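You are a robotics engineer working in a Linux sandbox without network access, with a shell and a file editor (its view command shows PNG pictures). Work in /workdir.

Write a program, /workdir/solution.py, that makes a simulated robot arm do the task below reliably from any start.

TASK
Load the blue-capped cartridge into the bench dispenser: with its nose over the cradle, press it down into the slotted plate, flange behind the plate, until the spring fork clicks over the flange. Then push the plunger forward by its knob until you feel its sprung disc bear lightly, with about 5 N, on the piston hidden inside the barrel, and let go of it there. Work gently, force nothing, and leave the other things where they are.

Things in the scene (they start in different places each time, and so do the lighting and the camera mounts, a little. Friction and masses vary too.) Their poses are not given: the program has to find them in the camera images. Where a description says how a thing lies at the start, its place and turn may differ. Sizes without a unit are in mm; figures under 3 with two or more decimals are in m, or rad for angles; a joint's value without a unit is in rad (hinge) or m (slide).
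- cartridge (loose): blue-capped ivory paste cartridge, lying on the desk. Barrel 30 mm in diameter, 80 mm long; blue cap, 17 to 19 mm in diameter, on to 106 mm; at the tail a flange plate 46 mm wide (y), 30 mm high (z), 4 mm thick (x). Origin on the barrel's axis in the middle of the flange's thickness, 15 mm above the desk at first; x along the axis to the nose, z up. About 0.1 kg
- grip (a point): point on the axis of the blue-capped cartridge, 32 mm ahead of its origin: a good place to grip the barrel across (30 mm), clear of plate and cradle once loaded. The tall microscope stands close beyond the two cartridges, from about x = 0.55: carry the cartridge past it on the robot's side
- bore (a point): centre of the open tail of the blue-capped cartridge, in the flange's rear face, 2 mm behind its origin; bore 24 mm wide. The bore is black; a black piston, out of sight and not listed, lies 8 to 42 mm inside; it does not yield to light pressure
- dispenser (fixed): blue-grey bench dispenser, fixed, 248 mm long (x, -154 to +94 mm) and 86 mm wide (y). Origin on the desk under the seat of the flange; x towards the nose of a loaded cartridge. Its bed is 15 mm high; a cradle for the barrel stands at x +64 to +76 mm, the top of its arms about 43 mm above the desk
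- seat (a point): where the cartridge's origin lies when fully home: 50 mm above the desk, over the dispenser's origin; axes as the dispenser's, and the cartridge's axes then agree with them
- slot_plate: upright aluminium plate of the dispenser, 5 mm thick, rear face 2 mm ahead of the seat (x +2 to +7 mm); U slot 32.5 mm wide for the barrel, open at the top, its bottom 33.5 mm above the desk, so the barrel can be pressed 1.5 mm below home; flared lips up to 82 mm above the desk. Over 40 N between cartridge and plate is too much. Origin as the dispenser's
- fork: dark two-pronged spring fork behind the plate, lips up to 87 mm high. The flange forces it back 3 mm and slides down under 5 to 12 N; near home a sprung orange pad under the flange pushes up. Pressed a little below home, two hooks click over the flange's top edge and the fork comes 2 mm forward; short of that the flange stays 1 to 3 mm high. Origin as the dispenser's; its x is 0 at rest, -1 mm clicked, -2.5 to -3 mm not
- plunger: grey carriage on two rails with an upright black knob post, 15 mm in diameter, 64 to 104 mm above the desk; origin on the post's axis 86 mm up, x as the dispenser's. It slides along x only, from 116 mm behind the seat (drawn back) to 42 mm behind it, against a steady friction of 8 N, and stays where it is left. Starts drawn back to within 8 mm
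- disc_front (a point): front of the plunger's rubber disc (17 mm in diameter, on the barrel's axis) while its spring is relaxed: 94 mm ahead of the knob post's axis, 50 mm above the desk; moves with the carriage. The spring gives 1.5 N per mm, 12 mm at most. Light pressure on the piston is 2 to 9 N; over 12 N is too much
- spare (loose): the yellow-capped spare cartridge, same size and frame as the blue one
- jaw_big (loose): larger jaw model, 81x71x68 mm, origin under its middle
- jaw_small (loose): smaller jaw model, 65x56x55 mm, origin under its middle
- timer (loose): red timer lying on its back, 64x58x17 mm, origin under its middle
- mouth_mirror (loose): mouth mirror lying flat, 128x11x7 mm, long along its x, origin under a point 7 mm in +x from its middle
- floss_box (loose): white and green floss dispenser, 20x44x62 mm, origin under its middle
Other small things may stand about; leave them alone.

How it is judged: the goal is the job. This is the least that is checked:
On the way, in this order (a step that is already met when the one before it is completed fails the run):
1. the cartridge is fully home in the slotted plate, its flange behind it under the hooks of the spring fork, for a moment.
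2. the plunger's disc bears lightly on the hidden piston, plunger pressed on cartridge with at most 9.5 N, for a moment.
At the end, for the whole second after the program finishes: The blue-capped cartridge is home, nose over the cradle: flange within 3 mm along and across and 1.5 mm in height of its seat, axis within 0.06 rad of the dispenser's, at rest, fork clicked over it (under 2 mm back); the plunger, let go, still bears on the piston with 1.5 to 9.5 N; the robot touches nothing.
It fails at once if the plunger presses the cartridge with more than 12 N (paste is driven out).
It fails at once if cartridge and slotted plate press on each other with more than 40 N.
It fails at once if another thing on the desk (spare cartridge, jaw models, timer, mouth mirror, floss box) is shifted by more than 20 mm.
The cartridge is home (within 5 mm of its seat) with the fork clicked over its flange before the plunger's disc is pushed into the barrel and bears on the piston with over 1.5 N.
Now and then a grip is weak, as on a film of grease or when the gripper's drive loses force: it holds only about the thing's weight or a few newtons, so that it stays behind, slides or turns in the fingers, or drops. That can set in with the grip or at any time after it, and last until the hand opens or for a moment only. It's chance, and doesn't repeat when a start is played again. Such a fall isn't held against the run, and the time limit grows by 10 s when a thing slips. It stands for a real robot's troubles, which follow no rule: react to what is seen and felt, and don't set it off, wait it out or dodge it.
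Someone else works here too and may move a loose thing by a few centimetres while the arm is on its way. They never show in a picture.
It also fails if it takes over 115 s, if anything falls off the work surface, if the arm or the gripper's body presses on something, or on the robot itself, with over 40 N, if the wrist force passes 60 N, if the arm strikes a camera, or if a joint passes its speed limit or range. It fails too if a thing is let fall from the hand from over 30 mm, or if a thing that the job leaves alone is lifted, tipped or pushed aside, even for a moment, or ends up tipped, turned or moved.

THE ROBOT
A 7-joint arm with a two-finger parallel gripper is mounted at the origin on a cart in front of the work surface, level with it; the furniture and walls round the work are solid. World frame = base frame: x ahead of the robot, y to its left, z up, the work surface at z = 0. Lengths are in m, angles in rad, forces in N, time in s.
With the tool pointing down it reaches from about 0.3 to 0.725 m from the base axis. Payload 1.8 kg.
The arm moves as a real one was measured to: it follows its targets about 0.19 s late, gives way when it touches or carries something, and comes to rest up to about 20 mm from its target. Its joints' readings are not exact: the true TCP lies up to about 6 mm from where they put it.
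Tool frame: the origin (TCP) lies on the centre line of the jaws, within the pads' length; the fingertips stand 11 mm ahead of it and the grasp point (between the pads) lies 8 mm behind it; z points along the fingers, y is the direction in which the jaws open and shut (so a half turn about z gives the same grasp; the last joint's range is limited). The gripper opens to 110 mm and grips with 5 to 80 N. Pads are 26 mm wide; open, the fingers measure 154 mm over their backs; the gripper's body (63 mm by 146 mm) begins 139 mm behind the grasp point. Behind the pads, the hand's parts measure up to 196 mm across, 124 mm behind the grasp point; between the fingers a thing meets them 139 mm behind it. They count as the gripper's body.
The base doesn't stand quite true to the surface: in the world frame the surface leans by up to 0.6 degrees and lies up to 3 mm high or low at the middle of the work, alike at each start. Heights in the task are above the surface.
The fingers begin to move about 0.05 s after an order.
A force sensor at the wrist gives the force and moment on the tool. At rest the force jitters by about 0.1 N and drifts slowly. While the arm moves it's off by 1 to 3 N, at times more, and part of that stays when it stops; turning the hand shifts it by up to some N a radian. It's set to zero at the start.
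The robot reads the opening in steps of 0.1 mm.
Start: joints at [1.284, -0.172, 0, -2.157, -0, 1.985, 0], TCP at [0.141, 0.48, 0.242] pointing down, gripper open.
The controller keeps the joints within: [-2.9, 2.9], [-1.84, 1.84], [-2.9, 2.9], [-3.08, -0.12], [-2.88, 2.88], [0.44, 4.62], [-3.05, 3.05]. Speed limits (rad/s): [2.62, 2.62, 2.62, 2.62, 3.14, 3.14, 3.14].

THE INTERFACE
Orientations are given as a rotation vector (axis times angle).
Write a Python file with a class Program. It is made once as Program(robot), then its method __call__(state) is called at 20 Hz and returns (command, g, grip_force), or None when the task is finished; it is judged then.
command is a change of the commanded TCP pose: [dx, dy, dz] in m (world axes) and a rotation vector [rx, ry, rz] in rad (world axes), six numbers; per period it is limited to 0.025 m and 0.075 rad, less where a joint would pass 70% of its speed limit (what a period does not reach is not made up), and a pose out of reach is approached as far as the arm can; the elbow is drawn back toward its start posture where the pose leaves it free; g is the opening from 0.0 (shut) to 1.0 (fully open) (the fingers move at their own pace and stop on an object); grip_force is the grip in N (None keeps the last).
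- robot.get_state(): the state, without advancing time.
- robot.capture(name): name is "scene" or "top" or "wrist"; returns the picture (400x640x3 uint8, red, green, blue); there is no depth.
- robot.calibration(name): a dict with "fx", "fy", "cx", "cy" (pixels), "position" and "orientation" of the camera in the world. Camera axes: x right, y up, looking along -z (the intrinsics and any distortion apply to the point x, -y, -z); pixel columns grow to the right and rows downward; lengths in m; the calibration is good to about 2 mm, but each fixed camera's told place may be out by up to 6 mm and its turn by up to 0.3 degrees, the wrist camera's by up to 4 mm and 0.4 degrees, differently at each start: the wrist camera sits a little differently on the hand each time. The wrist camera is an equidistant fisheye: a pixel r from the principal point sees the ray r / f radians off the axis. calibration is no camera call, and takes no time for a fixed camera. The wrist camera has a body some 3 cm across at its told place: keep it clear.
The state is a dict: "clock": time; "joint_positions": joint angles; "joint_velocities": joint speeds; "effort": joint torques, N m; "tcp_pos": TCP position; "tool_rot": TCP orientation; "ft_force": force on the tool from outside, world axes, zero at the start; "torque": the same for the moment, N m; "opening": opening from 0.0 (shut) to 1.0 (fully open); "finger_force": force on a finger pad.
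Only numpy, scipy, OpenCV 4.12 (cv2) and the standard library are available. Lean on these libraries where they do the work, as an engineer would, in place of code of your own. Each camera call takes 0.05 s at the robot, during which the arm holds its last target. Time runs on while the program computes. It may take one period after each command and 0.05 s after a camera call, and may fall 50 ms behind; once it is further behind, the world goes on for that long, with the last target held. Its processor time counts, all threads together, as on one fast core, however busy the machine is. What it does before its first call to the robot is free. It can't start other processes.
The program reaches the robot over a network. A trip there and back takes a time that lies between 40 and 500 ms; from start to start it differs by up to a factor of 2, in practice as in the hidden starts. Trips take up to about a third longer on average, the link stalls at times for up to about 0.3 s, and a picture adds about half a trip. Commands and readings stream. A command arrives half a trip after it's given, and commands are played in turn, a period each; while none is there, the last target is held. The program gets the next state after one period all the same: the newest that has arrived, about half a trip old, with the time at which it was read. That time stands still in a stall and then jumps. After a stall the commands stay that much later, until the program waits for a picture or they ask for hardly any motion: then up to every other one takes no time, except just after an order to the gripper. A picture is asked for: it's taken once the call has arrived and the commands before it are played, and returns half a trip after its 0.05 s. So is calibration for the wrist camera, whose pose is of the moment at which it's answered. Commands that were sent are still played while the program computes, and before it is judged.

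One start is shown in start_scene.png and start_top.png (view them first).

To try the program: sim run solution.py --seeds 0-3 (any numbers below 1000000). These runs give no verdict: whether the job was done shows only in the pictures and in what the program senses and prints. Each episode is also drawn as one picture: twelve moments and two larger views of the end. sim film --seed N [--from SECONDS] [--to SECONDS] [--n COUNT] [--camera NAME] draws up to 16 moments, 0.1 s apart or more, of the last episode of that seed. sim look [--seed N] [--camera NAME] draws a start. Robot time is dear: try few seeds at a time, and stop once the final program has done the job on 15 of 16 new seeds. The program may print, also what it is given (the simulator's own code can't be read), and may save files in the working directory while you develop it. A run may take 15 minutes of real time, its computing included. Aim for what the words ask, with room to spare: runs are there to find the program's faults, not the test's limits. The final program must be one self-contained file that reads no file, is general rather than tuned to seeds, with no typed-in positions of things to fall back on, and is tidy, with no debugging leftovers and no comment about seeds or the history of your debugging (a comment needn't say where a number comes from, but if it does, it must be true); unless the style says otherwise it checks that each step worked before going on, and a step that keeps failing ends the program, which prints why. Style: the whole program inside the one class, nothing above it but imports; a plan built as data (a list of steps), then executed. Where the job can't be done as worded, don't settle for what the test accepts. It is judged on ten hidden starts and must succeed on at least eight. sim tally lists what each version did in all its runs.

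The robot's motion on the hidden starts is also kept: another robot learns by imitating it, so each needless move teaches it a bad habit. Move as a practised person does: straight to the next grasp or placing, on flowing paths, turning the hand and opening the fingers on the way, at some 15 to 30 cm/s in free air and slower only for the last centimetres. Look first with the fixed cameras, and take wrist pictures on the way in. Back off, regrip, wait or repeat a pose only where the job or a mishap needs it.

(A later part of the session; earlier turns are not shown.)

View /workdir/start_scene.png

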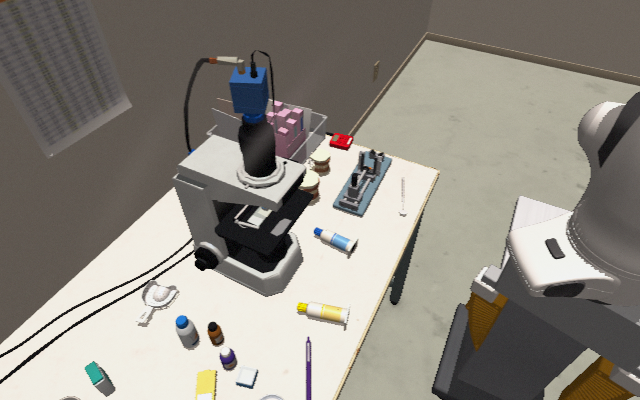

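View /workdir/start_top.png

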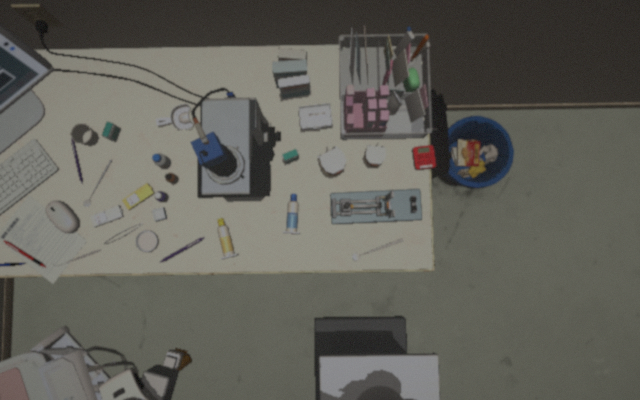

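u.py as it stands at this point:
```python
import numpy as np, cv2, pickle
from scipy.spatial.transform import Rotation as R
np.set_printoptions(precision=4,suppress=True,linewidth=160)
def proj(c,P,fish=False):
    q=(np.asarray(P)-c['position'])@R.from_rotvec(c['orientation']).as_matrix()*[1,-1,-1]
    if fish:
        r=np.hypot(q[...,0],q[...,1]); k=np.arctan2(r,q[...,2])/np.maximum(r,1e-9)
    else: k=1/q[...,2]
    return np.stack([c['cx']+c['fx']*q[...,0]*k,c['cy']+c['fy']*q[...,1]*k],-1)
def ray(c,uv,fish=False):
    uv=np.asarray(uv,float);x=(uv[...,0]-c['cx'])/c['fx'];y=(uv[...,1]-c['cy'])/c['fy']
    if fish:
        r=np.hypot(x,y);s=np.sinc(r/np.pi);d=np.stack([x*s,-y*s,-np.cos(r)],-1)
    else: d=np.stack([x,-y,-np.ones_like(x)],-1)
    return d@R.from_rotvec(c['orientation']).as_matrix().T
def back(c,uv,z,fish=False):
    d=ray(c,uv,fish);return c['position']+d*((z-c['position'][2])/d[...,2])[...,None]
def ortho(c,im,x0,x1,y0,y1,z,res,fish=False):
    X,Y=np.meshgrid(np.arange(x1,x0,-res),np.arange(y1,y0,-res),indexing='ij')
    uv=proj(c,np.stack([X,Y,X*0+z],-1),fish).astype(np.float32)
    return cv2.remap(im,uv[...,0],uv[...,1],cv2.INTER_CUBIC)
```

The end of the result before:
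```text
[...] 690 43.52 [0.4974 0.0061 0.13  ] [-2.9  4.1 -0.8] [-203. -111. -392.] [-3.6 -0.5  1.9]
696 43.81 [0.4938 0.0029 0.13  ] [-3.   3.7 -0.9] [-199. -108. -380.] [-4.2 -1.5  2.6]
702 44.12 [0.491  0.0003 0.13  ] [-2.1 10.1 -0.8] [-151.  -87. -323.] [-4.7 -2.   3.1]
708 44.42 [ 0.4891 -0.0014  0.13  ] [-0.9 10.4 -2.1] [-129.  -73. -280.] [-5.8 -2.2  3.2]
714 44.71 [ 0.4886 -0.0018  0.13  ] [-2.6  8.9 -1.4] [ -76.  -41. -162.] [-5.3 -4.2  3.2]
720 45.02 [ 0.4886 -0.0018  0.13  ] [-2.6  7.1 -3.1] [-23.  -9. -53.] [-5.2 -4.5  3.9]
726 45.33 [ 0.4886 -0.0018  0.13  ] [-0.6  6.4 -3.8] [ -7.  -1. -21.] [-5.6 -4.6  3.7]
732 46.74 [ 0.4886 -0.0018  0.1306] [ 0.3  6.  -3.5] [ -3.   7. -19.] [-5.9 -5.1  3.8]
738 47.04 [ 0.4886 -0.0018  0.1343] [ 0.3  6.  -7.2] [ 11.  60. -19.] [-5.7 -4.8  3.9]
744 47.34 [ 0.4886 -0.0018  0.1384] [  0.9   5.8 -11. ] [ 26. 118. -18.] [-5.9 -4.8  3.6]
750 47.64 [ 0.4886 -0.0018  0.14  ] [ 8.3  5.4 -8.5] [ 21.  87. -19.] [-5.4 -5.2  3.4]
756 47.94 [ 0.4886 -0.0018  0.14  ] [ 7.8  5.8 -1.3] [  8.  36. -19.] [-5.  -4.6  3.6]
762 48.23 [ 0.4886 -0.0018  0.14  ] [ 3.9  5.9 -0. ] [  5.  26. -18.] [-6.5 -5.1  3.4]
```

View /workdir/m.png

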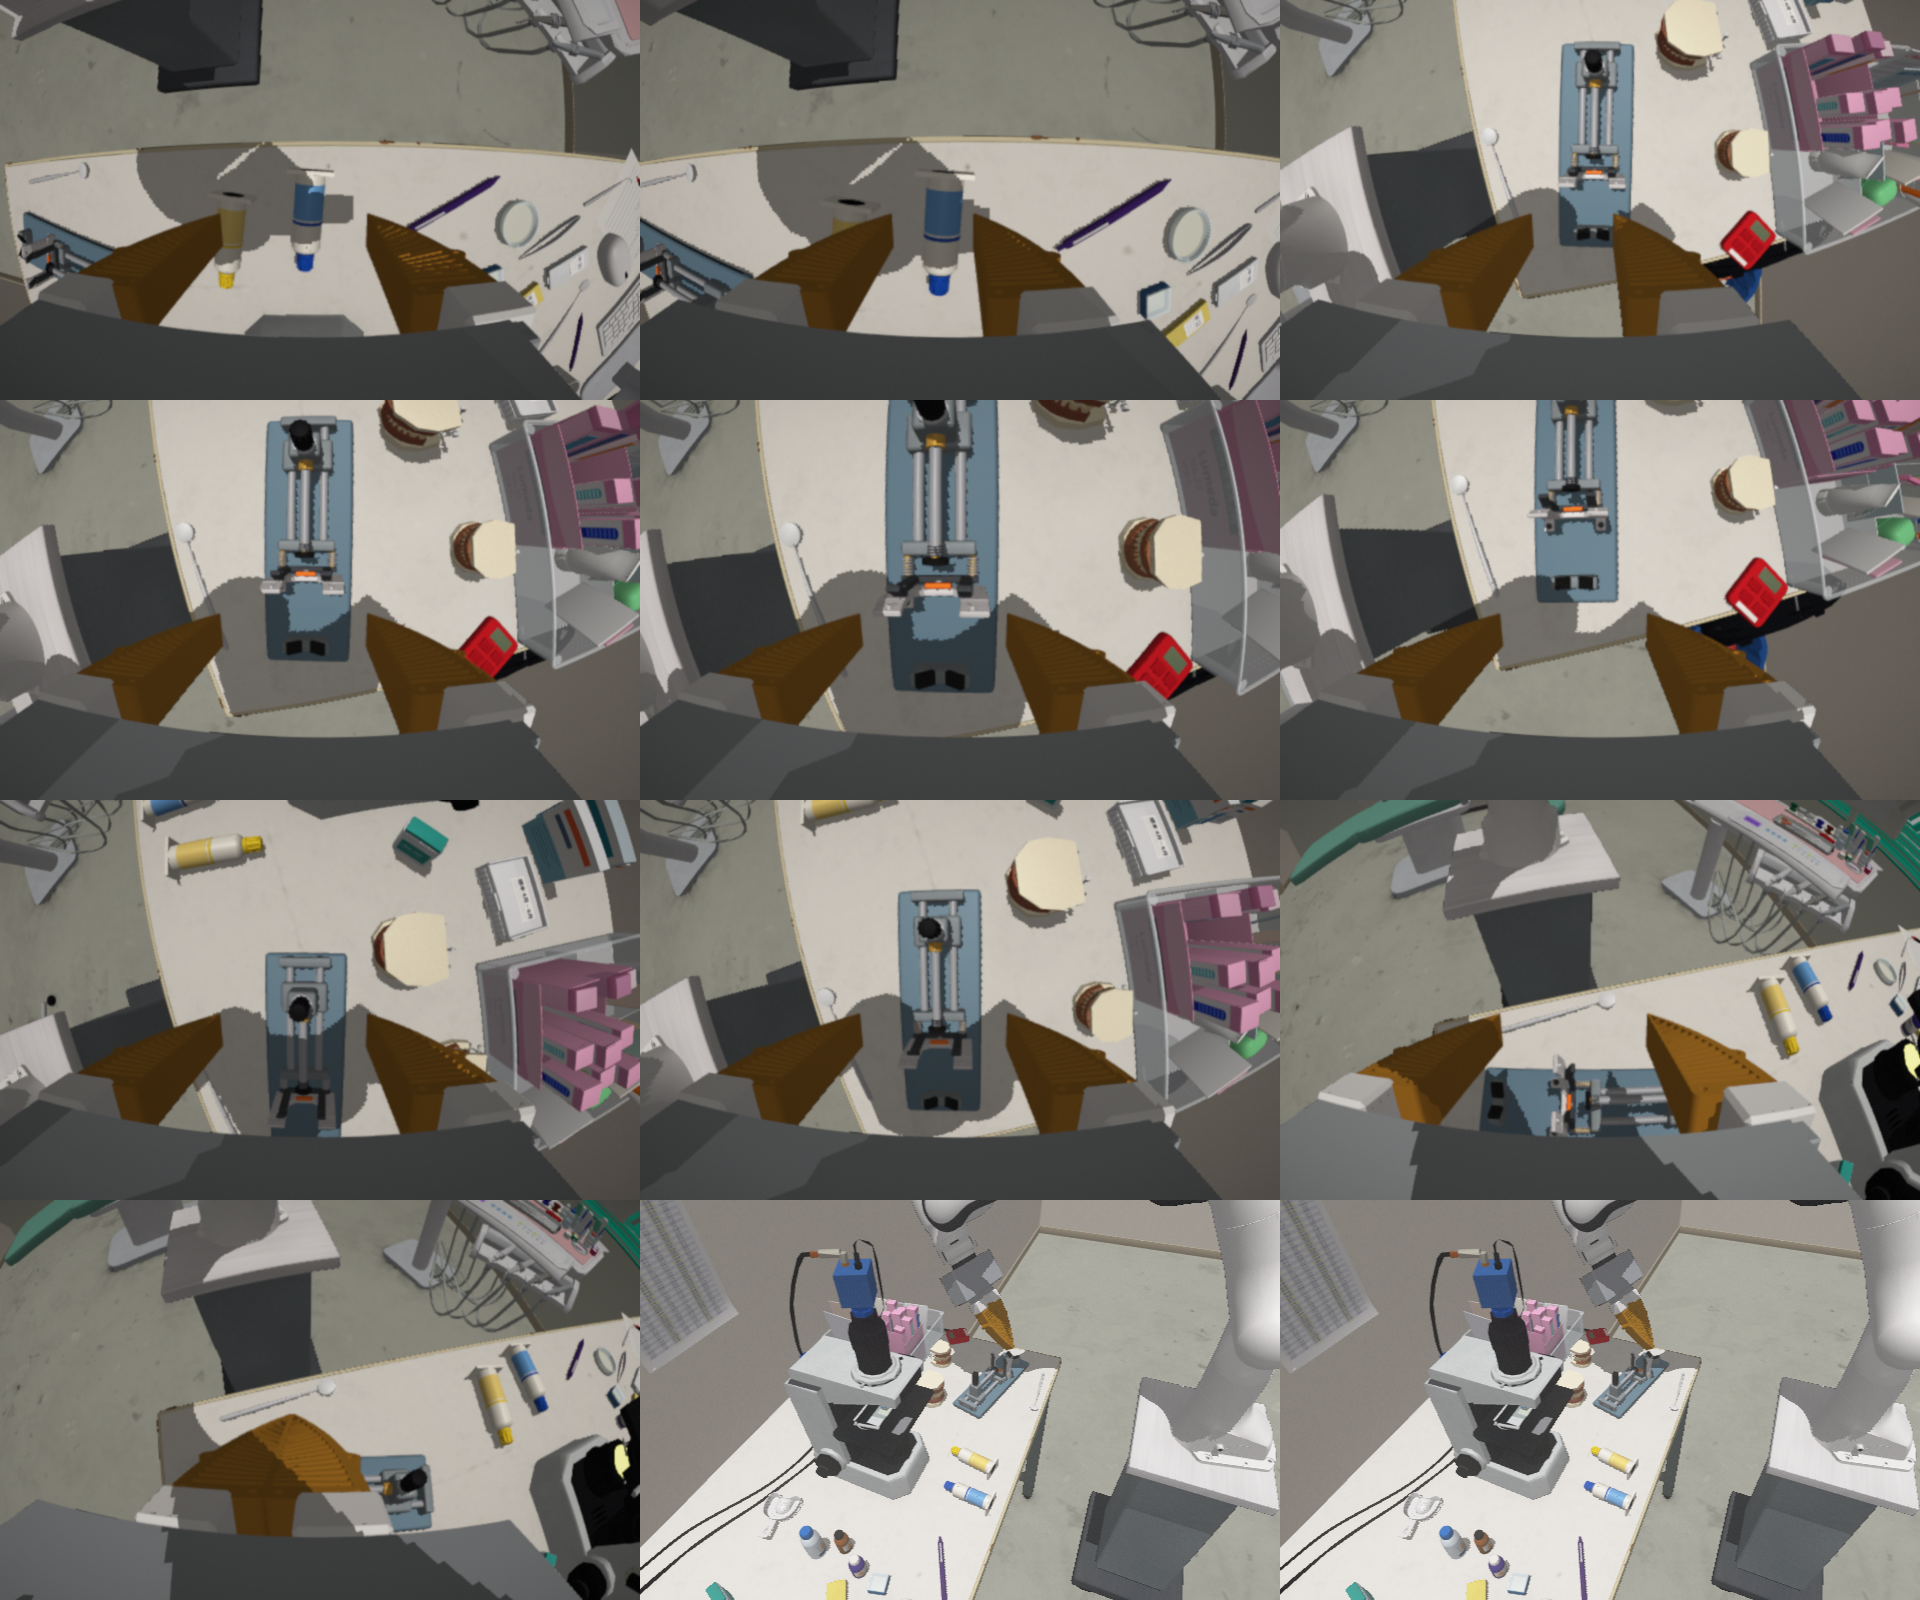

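```bash
cd /workdir; python3 -c "
from u import *
L,P=pickle.load(open('d/ex1.pk','rb'))
z=lambda im,x,y,w,h,k:cv2.resize(im[y:y+h,x:x+w],None,fx=k,fy=k,interpolation=cv2.INTER_CUBIC)
a=np.hstack([z(P[4][1],210,110,180,190,5),z(P[8][1],220,230,150,113,6)[:678].copy() if 0 else z(P[8][1],200,170,180,190,5)])
b=np.hstack([z(P[1][1],210,140,180,170,5),z(P[7][1],210,160,180,170,5)])
cv2.imwrite('m.png',np.vstack([a,b])[...,::-1])
for c,im,st,_ in P:
  T=R.from_rotvec(st['tool_rot']);print(T.inv().apply(c['position']-st['tcp_pos']),(T.inv()*R.from_rotvec(c['orientation'])).as_rotvec(),st['joint_positions'])
"; sim look --seed 1 --camera foo
```

View /workdir/m.png

View /workdir/pics/film_2_0.png

```text
[ 0.0665  0.0227 -0.2094] [2.1131 2.1149 0.2164] [ 0.8442  0.184  -0.1673 -2.0498  0.0358  2.2061 -2.4712]
[ 0.0665  0.0227 -0.2094] [2.1131 2.1149 0.2164] [ 0.7784  0.2918 -0.0988 -2.0736  0.0358  2.334  -2.4718]
[ 0.0665  0.0227 -0.2094] [2.1131 2.1149 0.2164] [ 0.1373 -0.0879 -0.2141 -2.2537 -0.0125  2.1526 -1.4074]
[ 0.0665  0.0227 -0.2094] [2.1131 2.1149 0.2164] [ 0.0535  0.0164 -0.1319 -2.3009 -0.0059  2.2952 -1.4074]
[ 0.0665  0.0227 -0.2094] [2.1131 2.1149 0.2164] [-0.004   0.1424 -0.0727 -2.3477  0.0089  2.4692 -1.4074]
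[ 0.0665  0.0227 -0.2094] [2.1131 2.1149 0.2164] [-0.1284 -0.0141 -0.0806 -2.2947  0.0089  2.2775 -1.5252]
[ 0.0665  0.0227 -0.2094] [2.1131 2.1149 0.2164] [ 0.0648  0.0725  0.0939 -2.1805  0.0089  2.2604 -1.1827]
[ 0.0665  0.0227 -0.2094] [2.1131 2.1149 0.2164] [ 0.0571  0.0442 -0.0136 -2.2201  0.0089  2.2562 -1.2747]
[ 0.0665  0.0227 -0.2094] [2.1131 2.1149 0.2164] [-0.1473  0.6931  0.0922 -1.3242  0.084   1.2815 -2.9365]
[ 0.0665  0.0227 -0.2094] [2.1131 2.1149 0.2164] [-0.1473  0.5402  0.0972 -1.5016  0.0744  1.4244 -2.9384]
refused: cameras: scene, top, wrist
```

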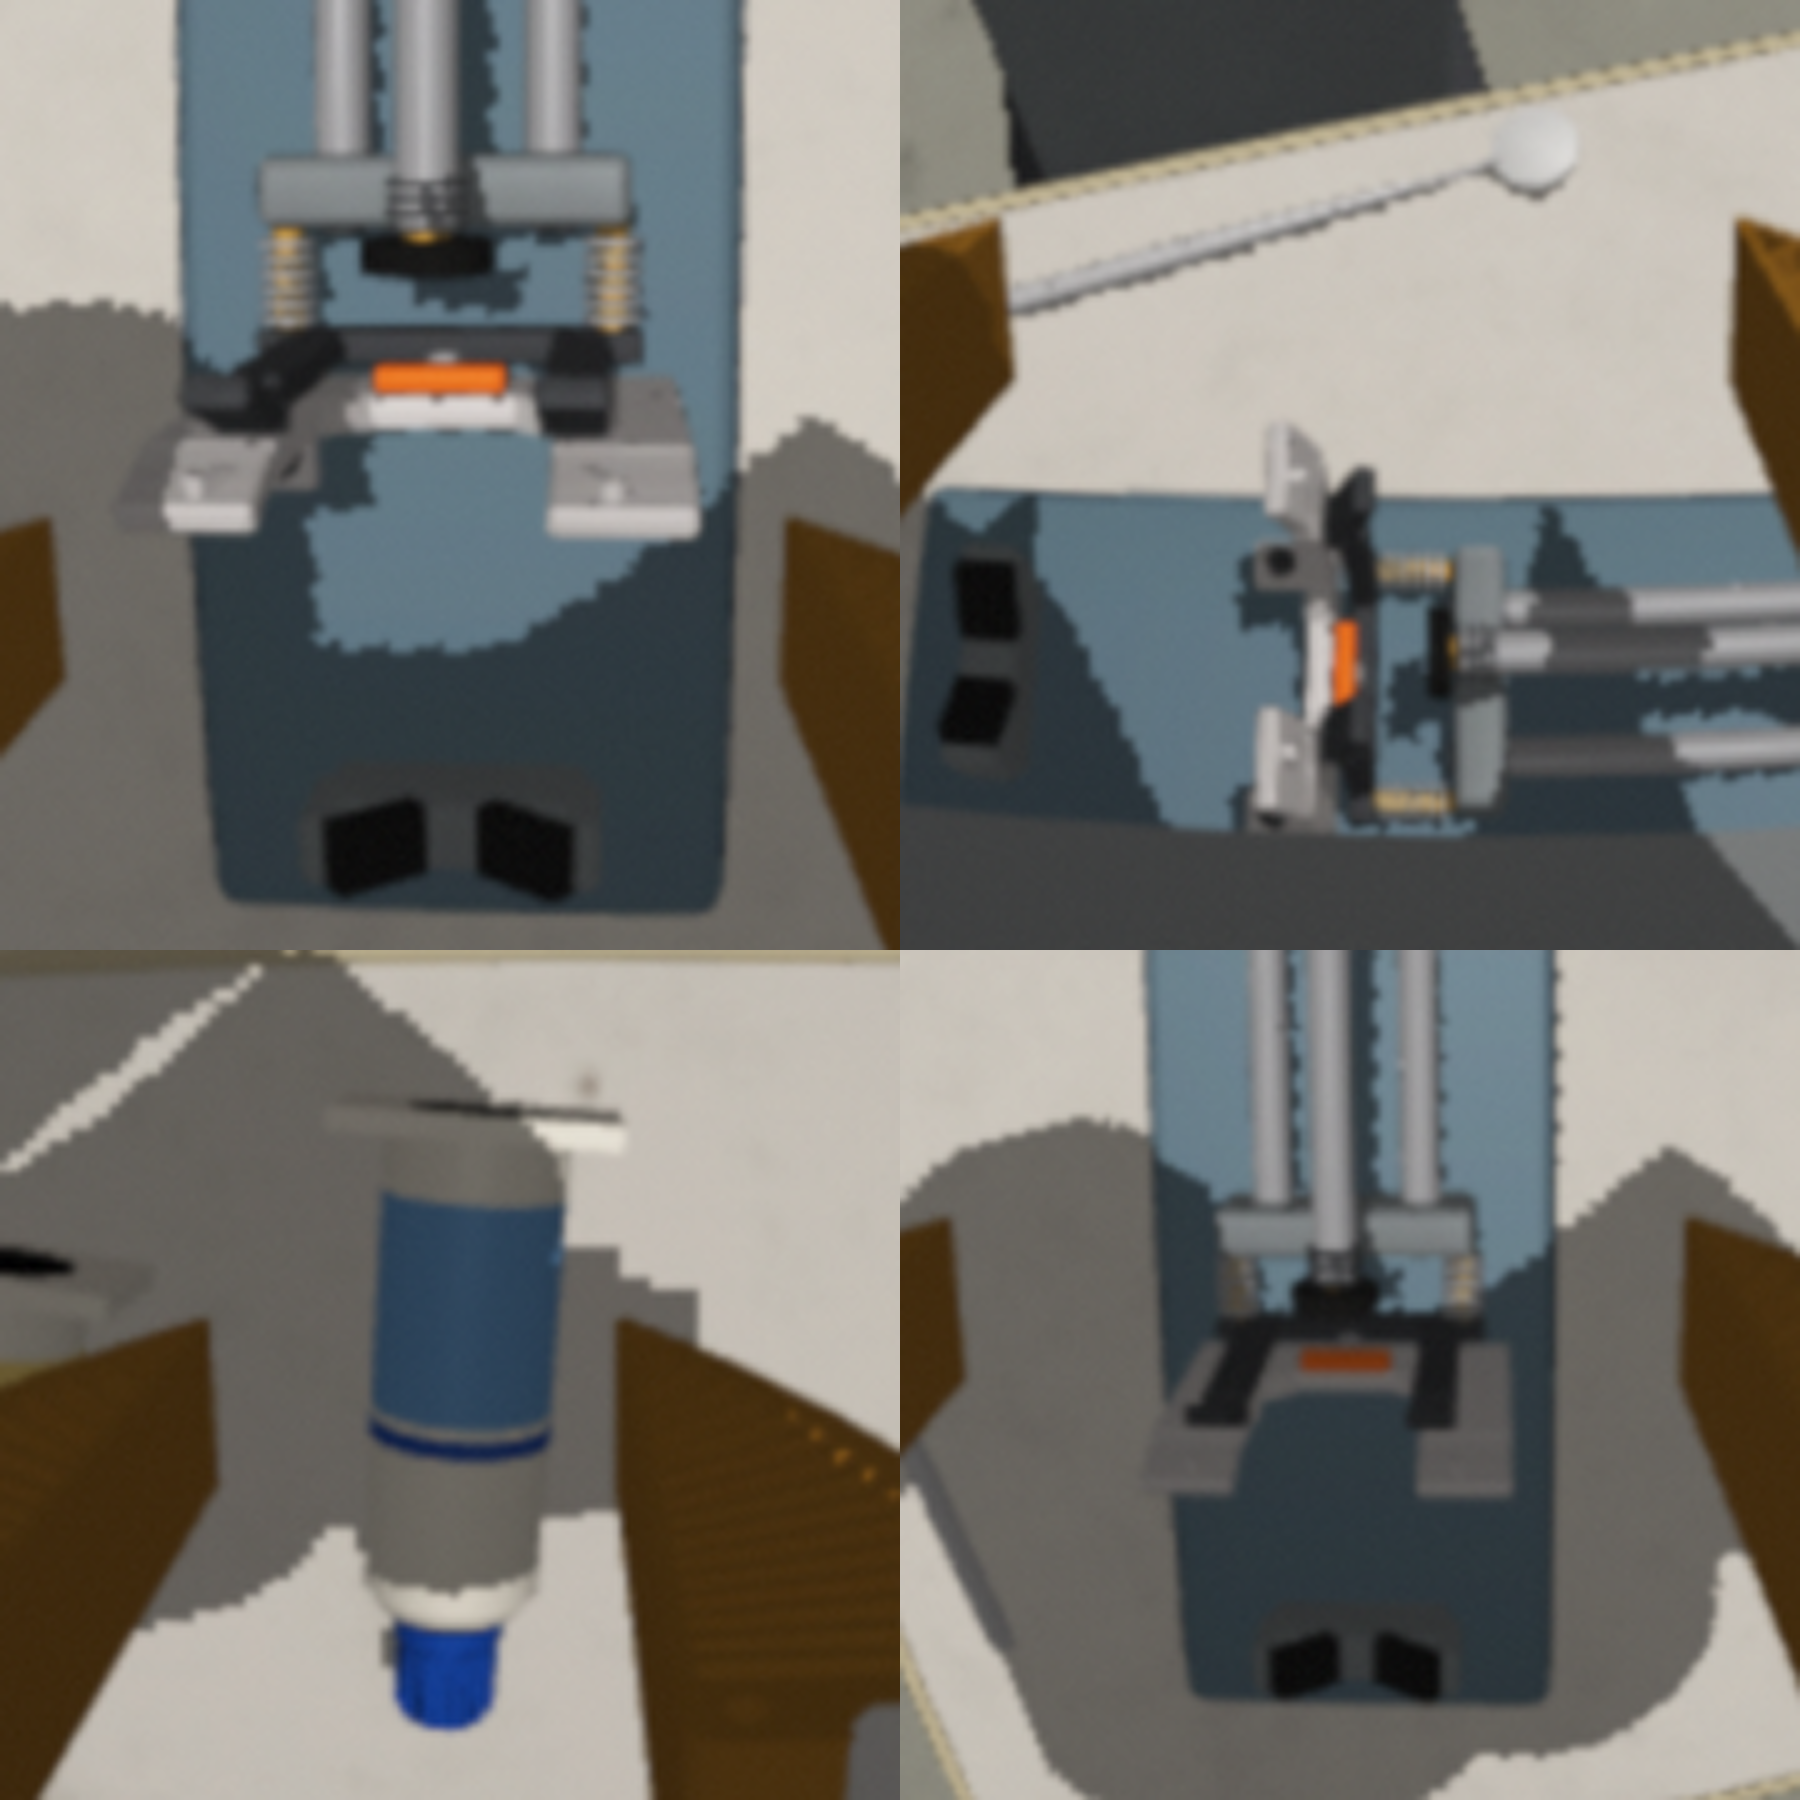

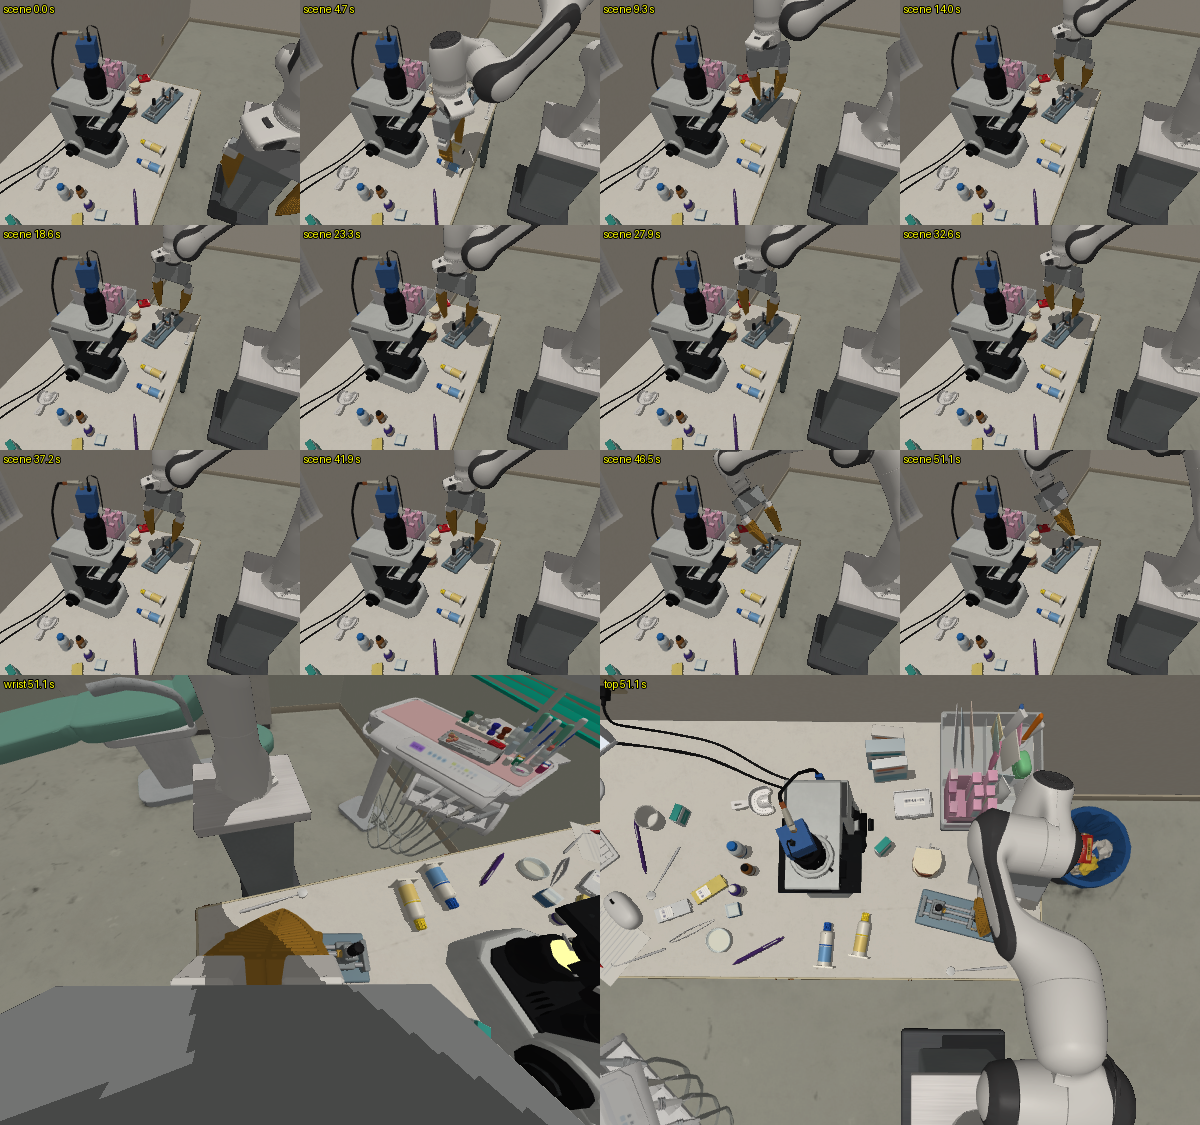

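```bash
cd /workdir; cat >> u.py <<'E'
DH=[(0,.333,0),(0,0,-1),(0,.316,1),(.0825,0,1),(-.0825,.384,-1),(0,0,1),(.088,0,1)]
def fk(q,tool=np.eye(4)):
    T=np.eye(4);Z=[];O=[]
    for (a,d,s),t in zip(DH,q):
        ca,sa=(1,0) if s==0 else (0,s);c,n=np.cos(t),np.sin(t)
        T=T@np.array([[c,-n,0,a],[n*ca,c*ca,-sa,-d*sa],[n*sa,c*sa,ca,d*ca],[0,0,0,1]]);Z.append(T[:3,2]);O.append(T[:3,3])
    T=T@tool;Z=np.array(Z);O=np.array(O)
    return T,np.vstack([np.cross(Z,T[:3,3]-O).T,Z.T])
E
cat > id.py <<'E'
from u import *
L,P=pickle.load(open('d/ex1.pk','rb'))
def pose(p,r):
    T=np.eye(4);T[:3,3]=p;T[:3,:3]=R.from_rotvec(r).as_matrix();return T
for i in (0,200,700):
    st=L[i][0];tool=np.linalg.inv(fk(st['joint_positions'])[0])@pose(st['tcp_pos'],st['tool_rot']);print(tool)
q0=np.array([1.284,-.172,0,-2.157,0,1.985,0]);print(fk(q0,tool)[0])
for i in list(range(330,660,10)):
    st=L[i][0];print(i,st['joint_positions'],st['effort'].round(2))
E
python3 id.py; python3 -c "import matplotlib"
```

```text
[[ 1.      0.     -0.      0.    ]
 [-0.      1.     -0.     -0.    ]
 [ 0.      0.      1.      0.3373]
 [ 0.      0.      0.      1.    ]]
[[ 1.      0.      0.      0.    ]
 [-0.      1.     -0.     -0.    ]
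 [-0.      0.      1.      0.3373]
 [ 0.      0.      0.      1.    ]]
[[ 1.     -0.      0.      0.    ]
 [ 0.      1.      0.      0.    ]
 [-0.     -0.      1.      0.3373]
 [ 0.      0.      0.      1.    ]]
[[ 0.2829  0.9592  0.      0.1414]
 [ 0.9592 -0.2829  0.      0.4795]
 [ 0.      0.     -1.      0.2421]
 [ 0.      0.      0.      1.    ]]
330 [ 0.0509  0.0657  0.1067 -2.189   0.0089  2.2639 -1.186 ] [  0.18 -34.83   0.21  25.62   0.38   2.41   0.34]
340 [ 0.0648  0.0725  0.0938 -2.1805  0.0089  2.2604 -1.1827] [  1.33 -34.89   0.05  25.81   0.49   2.44   0.34]
350 [ 0.0677  0.0725  0.0888 -2.1805  0.0089  2.2602 -1.1827] [  1.26 -35.01  -0.02  25.61   0.47   2.44   0.22]
360 [ 0.0751  0.0725  0.0732 -2.1805  0.0089  2.2593 -1.1827] [  1.3  -35.28  -0.02  25.26   0.48   2.42   0.01]
370 [ 0.0802  0.0725  0.0604 -2.1805  0.0089  2.2584 -1.1827] [  1.3  -35.55  -0.04  24.92   0.48   2.42  -0.22]
380 [ 0.083   0.0725  0.0501 -2.1805  0.0089  2.2576 -1.183 ] [  1.29 -35.75  -0.1   24.6    0.46   2.41  -0.36]
390 [ 0.0836  0.0725  0.0421 -2.1805  0.0089  2.2568 -1.1895] [  1.32 -35.93  -0.08  24.37   0.49   2.41  -0.36]
400 [ 0.084   0.0725  0.0348 -2.1806  0.0089  2.2562 -1.1968] [  1.22 -36.16  -0.1   24.08   0.52   2.43  -0.36]
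410 [ 0.084   0.0725  0.0266 -2.1829  0.0089  2.2562 -1.2053] [  1.05 -36.59  -0.14  24.08   0.54   2.47  -0.36]
420 [ 0.084   0.0725  0.0187 -2.1851  0.0089  2.2562 -1.2136] [  0.88 -36.96  -0.08  24.07   0.55   2.52  -0.38]
430 [ 0.084   0.0714  0.0119 -2.1879  0.0089  2.2562 -1.221 ] [  0.51 -37.08  -0.18  24.03   0.58   2.55  -0.36]
440 [ 0.084   0.0667  0.0045 -2.1933  0.0089  2.2562 -1.229 ] [  0.13 -36.87  -0.19  24.02   0.58   2.59  -0.37]
450 [ 0.084   0.0622 -0.003  -2.1988  0.0089  2.2562 -1.2371] [ -0.3  -36.7   -0.24  24.01   0.59   2.62  -0.37]
460 [ 0.0797  0.0578 -0.0072 -2.204   0.0089  2.2562 -1.2458] [ -0.33 -36.54  -0.25  24.     0.6    2.66  -0.36]
470 [ 0.0735  0.0537 -0.0096 -2.209   0.0089  2.2562 -1.2545] [ -0.34 -36.39  -0.26  23.99   0.61   2.67  -0.37]
480 [ 0.0664  0.0494 -0.0118 -2.2141  0.0089  2.2562 -1.2638] [ -0.35 -36.2   -0.28  23.98   0.6    2.72  -0.37]
490 [ 0.0591  0.0454 -0.0136 -2.2188  0.0089  2.2562 -1.2729] [ -0.26 -36.04  -0.2   23.98   0.6    2.75  -0.36]
500 [ 0.0571  0.0442 -0.0136 -2.2202  0.0089  2.2562 -1.2747] [ -0.34 -36.02   0.04  23.96   0.61   2.77  -0.37]
510 [ 0.0559  0.0442 -0.0136 -2.2202  0.0089  2.2562 -1.2758] [ -0.34 -35.8    0.15  24.39   0.6    2.81  -0.38]
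520 [ 0.0543  0.0442 -0.0136 -2.2202  0.0089  2.2562 -1.2773] [ -0.34 -35.57   0.24  24.87   0.61   2.86  -0.36]
530 [ 0.0527  0.0442 -0.0136 -2.2202  0.0089  2.2562 -1.2788] [ -0.34 -35.33   0.31  25.36   0.61   2.93  -0.37]
540 [ 0.0512  0.0442 -0.0136 -2.2195  0.0089  2.2562 -1.2803] [ -0.34 -35.     0.38  25.65   0.6    2.92  -0.37]
550 [ 0.0505  0.0442 -0.0136 -2.2183  0.0089  2.2562 -1.2808] [ -0.33 -34.91   0.49  25.63   0.61   2.92  -0.35]
560 [ 0.0502  0.0442 -0.0136 -2.2183  0.0089  2.2562 -1.281 ] [ -0.35 -34.91   0.57  25.64   0.62   2.9   -0.36]
570 [ 0.0502  0.0442 -0.0136 -2.2182  0.0089  2.2562 -1.281 ] [ -0.21 -35.11   0.78  25.17   0.61   2.85  -0.35]
580 [ 0.0502  0.0442 -0.0136 -2.2182  0.0089  2.2562 -1.281 ] [ -0.07 -35.35   0.98  24.72   0.62   2.8   -0.35]
590 [ 0.0502  0.0442 -0.0136 -2.2182  0.0089  2.2562 -1.281 ] [  0.08 -35.58   1.18  24.2    0.62   2.74  -0.33]
600 [ 0.0502  0.0442 -0.0128 -2.219   0.0089  2.2562 -1.281 ] [  0.14 -35.95   1.19  23.95   0.64   2.74  -0.29]
610 [ 0.0502  0.0408 -0.0118 -2.2246  0.0089  2.2562 -1.281 ] [  0.18 -35.89   1.21  23.93   0.66   2.78  -0.27]
620 [ 0.0502  0.0338 -0.0108 -2.2326  0.0089  2.2562 -1.281 ] [  0.22 -35.61   1.19  23.92   0.65   2.85  -0.25]
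630 [ 0.0502  0.0271 -0.0098 -2.2406  0.0089  2.2562 -1.281 ] [  0.29 -35.34   1.19  23.9    0.66   2.89  -0.23]
640 [ 0.0502  0.0203 -0.0088 -2.2485  0.0089  2.2562 -1.281 ] [  0.34 -35.08   1.2   23.89   0.68   2.94  -0.19]
650 [ 0.0502  0.0171 -0.0085 -2.252   0.0089  2.2562 -1.281 ] [  0.38 -34.93   1.18  23.89   0.67   2.95  -0.19]
Traceback (most recent call last):
  File "<string>", line 1, in <module>
    import matplotlib
ModuleNotFoundError: No module named 'matplotlib'
```

```bash
cd /workdir; cat > id.py <<'E'
from u import *
from scipy.optimize import least_squares
L,P=pickle.load(open('d/ex1.pk','rb'))
tool=np.eye(4);tool[2,3]=.3373
fl=np.eye(4);fl[2,3]=.107
q0=np.array([1.284,-.172,0,-2.157,0,1.985,0])
Q=np.array([l[0]['joint_positions'] for l in L]);V=np.array([l[0]['joint_velocities'] for l in L]);E=np.array([l[0]['effort'] for l in L]);t=np.array([l[0]['clock'] for l in L])
def ikseq(g,off):
    q=q0.copy();out=[]
    for st,p,r in L:
        for k in range(2):
            T,J=fk(q,tool);e=np.r_[p+off-T[:3,3],(R.from_rotvec(r)*R.from_matrix(T[:3,:3]).inv()).as_rotvec()]
            Ji=np.linalg.pinv(J);q=q+Ji@e+(g*(np.eye(7)-Ji@J)@(q0-q) if k==0 else 0)
        out.append(q)
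    return np.array(out)
def grav(q):
    T=np.eye(4);Ts=[]
    for (a,d,s),th in zip(DH,q):
        ca,sa=(1,0) if s==0 else (0,s);c,n=np.cos(th),np.sin(th)
        T=T@np.array([[c,-n,0,a],[n*ca,c*ca,-sa,-d*sa],[n*sa,c*sa,ca,d*ca],[0,0,0,1]]);Ts.append(T)
    Y=np.zeros((7,28))
    for k in range(7):
        for j in range(k+1):
            z=Ts[j][:3,2];Y[j,4*k]=np.cross(z,Ts[k][:3,3]-Ts[j][:3,3])[2]
            for a in range(3):Y[j,4*k+1+a]=np.cross(z,Ts[k][:3,a])[2]
    return Y
G=np.array([grav(q) for q in Q]);Jf=np.array([fk(q,fl)[1] for q in Q])
ok=np.abs(V).max(1)<.05
for off in (fk(q0,tool)[0][:3,3]-L[0][0]['tcp_pos'],np.zeros(3)):
 for g in (.02,.05,.1):
  QC=ikseq(g,off)
  for d in (5,6,7):
    idx=np.where(ok)[0];idx=idx[idx>d]
    idx=np.array([i for i in idx if np.abs(QC[max(0,i-d-2)]-QC[i-d+2]).max()<.012])
    e=QC[idx-d]-Q[idx];J=Jf[idx];v=V[idx]
    Je=np.einsum('nij,nj->ni',J,e)
    A=np.concatenate([e[:,:,None]*np.eye(7),np.einsum('nij,ni->nj',J[:,:3],Je[:,:3])[...,None],np.einsum('nij,ni->nj',J[:,3:],Je[:,3:])[...,None],-v[:,:,None]*np.eye(7),G[idx]],2)
    A=A.reshape(-1,A.shape[2]);b=E[idx].ravel();x=np.linalg.lstsq(A,b,rcond=1e-7)[0];r=(A@x-b).reshape(-1,7)
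    print(off[2].round(4),g,d,len(idx),x[:16].round(1),r.std(0).round(3))
E
python3 id.py
```

```text
0.0039 0.02 5 371 [  0.4  21.3  -0.8  45.5   1.8  24.2   3.1  89.2   3.5 -41.4  -4.1 -37.7  22.9   2.4   7.7 -13.2] [0.549 0.245 0.407 0.208 0.137 0.169 0.17 ]
0.0039 0.02 6 376 [  0.4  20.4  -0.8  45.5   1.8  24.9   3.   97.3   3.5 -40.7  -5.2 -38.5  22.4   4.4   8.3 -13.4] [0.546 0.243 0.41  0.215 0.141 0.171 0.17 ]
0.0039 0.02 7 381 [  0.4  19.6  -0.9  45.4   1.8  25.6   3.  105.5   3.4 -40.   -6.2 -39.6  21.4   4.5   9.4 -13.6] [0.541 0.241 0.411 0.225 0.146 0.172 0.171]
0.0039 0.05 5 370 [  0.4  22.4  -0.8  44.4   0.2  23.6   3.5  62.    4.4 -49.2 -11.5 -41.9  22.3   6.7  13.3 -11.9] [0.538 0.304 0.435 0.217 0.136 0.153 0.161]
0.0039 0.05 6 374 [  0.4  21.8  -0.8  44.4   0.1  24.    3.4  66.    4.6 -50.  -13.2 -43.   21.7   4.8  14.7 -11.9] [0.535 0.307 0.442 0.224 0.14  0.155 0.16 ]
0.0039 0.05 7 377 [  0.3  21.3  -0.8  43.9   0.   24.6   3.4  70.8   4.7 -51.  -14.3 -44.1  17.9   8.   16.8 -11.9] [0.531 0.309 0.446 0.233 0.144 0.155 0.158]
0.0039 0.1 5 384 [  0.4  21.8  -0.8  42.3   1.   23.1   3.3  60.9   3.8 -33.5 -16.2 -40.6  16.3   1.    0.4 -12.5] [0.554 0.338 0.442 0.236 0.145 0.154 0.167]
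0.0039 0.1 6 390 [  0.4  21.3  -0.8  42.3   0.9  24.    3.3  63.2   3.7 -35.9 -18.4 -41.4  15.7  -0.9   1.6 -12.7] [0.546 0.355 0.454 0.246 0.15  0.154 0.167]
0.0039 0.1 7 395 [  0.4  21.   -0.8  41.8   0.9  25.    3.3  65.5   3.6 -39.2 -20.  -42.5  11.8   1.2   2.1 -12.8] [0.536 0.371 0.463 0.257 0.154 0.154 0.167]
0.0 0.02 5 367 [  0.6  21.9  -1.1  45.3   1.9  23.2   2.9  92.8   4.  -41.    0.4 -39.7  23.4   5.7   4.2 -11.6] [0.549 0.201 0.382 0.203 0.123 0.17  0.167]
0.0 0.02 6 372 [  0.6  21.   -1.1  45.4   2.   23.9   2.9 102.1   4.  -40.1  -0.5 -40.5  23.    7.4   4.3 -11.7] [0.546 0.197 0.383 0.21  0.126 0.173 0.167]
0.0 0.02 7 377 [  0.6  20.   -1.1  45.2   2.   24.9   2.8 111.7   4.  -39.4  -1.4 -41.4  22.    5.    5.9 -11.9] [0.54  0.194 0.383 0.217 0.131 0.176 0.167]
0.0 0.05 5 369 [  0.5  24.   -0.9  44.4   0.3  23.3   3.7  58.9   4.3 -49.1  -9.  -42.5  22.3   7.   11.6 -10. ] [0.535 0.292 0.439 0.227 0.136 0.154 0.159]
0.0 0.05 6 373 [  0.5  23.6  -1.   44.5   0.2  23.7   3.7  62.4   4.4 -50.  -10.5 -43.5  21.7   5.7  13.2 -10. ] [0.532 0.293 0.447 0.234 0.14  0.155 0.158]
0.0 0.05 7 376 [  0.5  23.3  -1.   44.    0.1  24.2   3.7  66.2   4.7 -51.1 -11.4 -44.7  18.1   7.5  14.8  -9.9] [0.528 0.293 0.451 0.243 0.144 0.155 0.156]
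0.0 0.1 5 384 [  0.5  23.4  -0.9  41.6   1.1  22.4   3.6  54.6   3.7 -33.1 -14.6 -41.2  15.1   1.2  -0.4 -10.5] [0.552 0.336 0.45  0.253 0.145 0.156 0.165]
0.0 0.1 6 390 [  0.5  23.1  -0.9  41.6   1.   23.3   3.6  55.8   3.6 -35.7 -16.7 -42.   14.4  -0.8   0.8 -10.7] [0.543 0.353 0.463 0.264 0.149 0.156 0.166]
0.0 0.1 7 396 [  0.5  23.   -0.9  41.4   1.   24.1   3.7  55.7   3.6 -39.3 -18.4 -43.2  13.    0.9   2.2 -10.8] [0.533 0.369 0.474 0.276 0.154 0.156 0.166]
```

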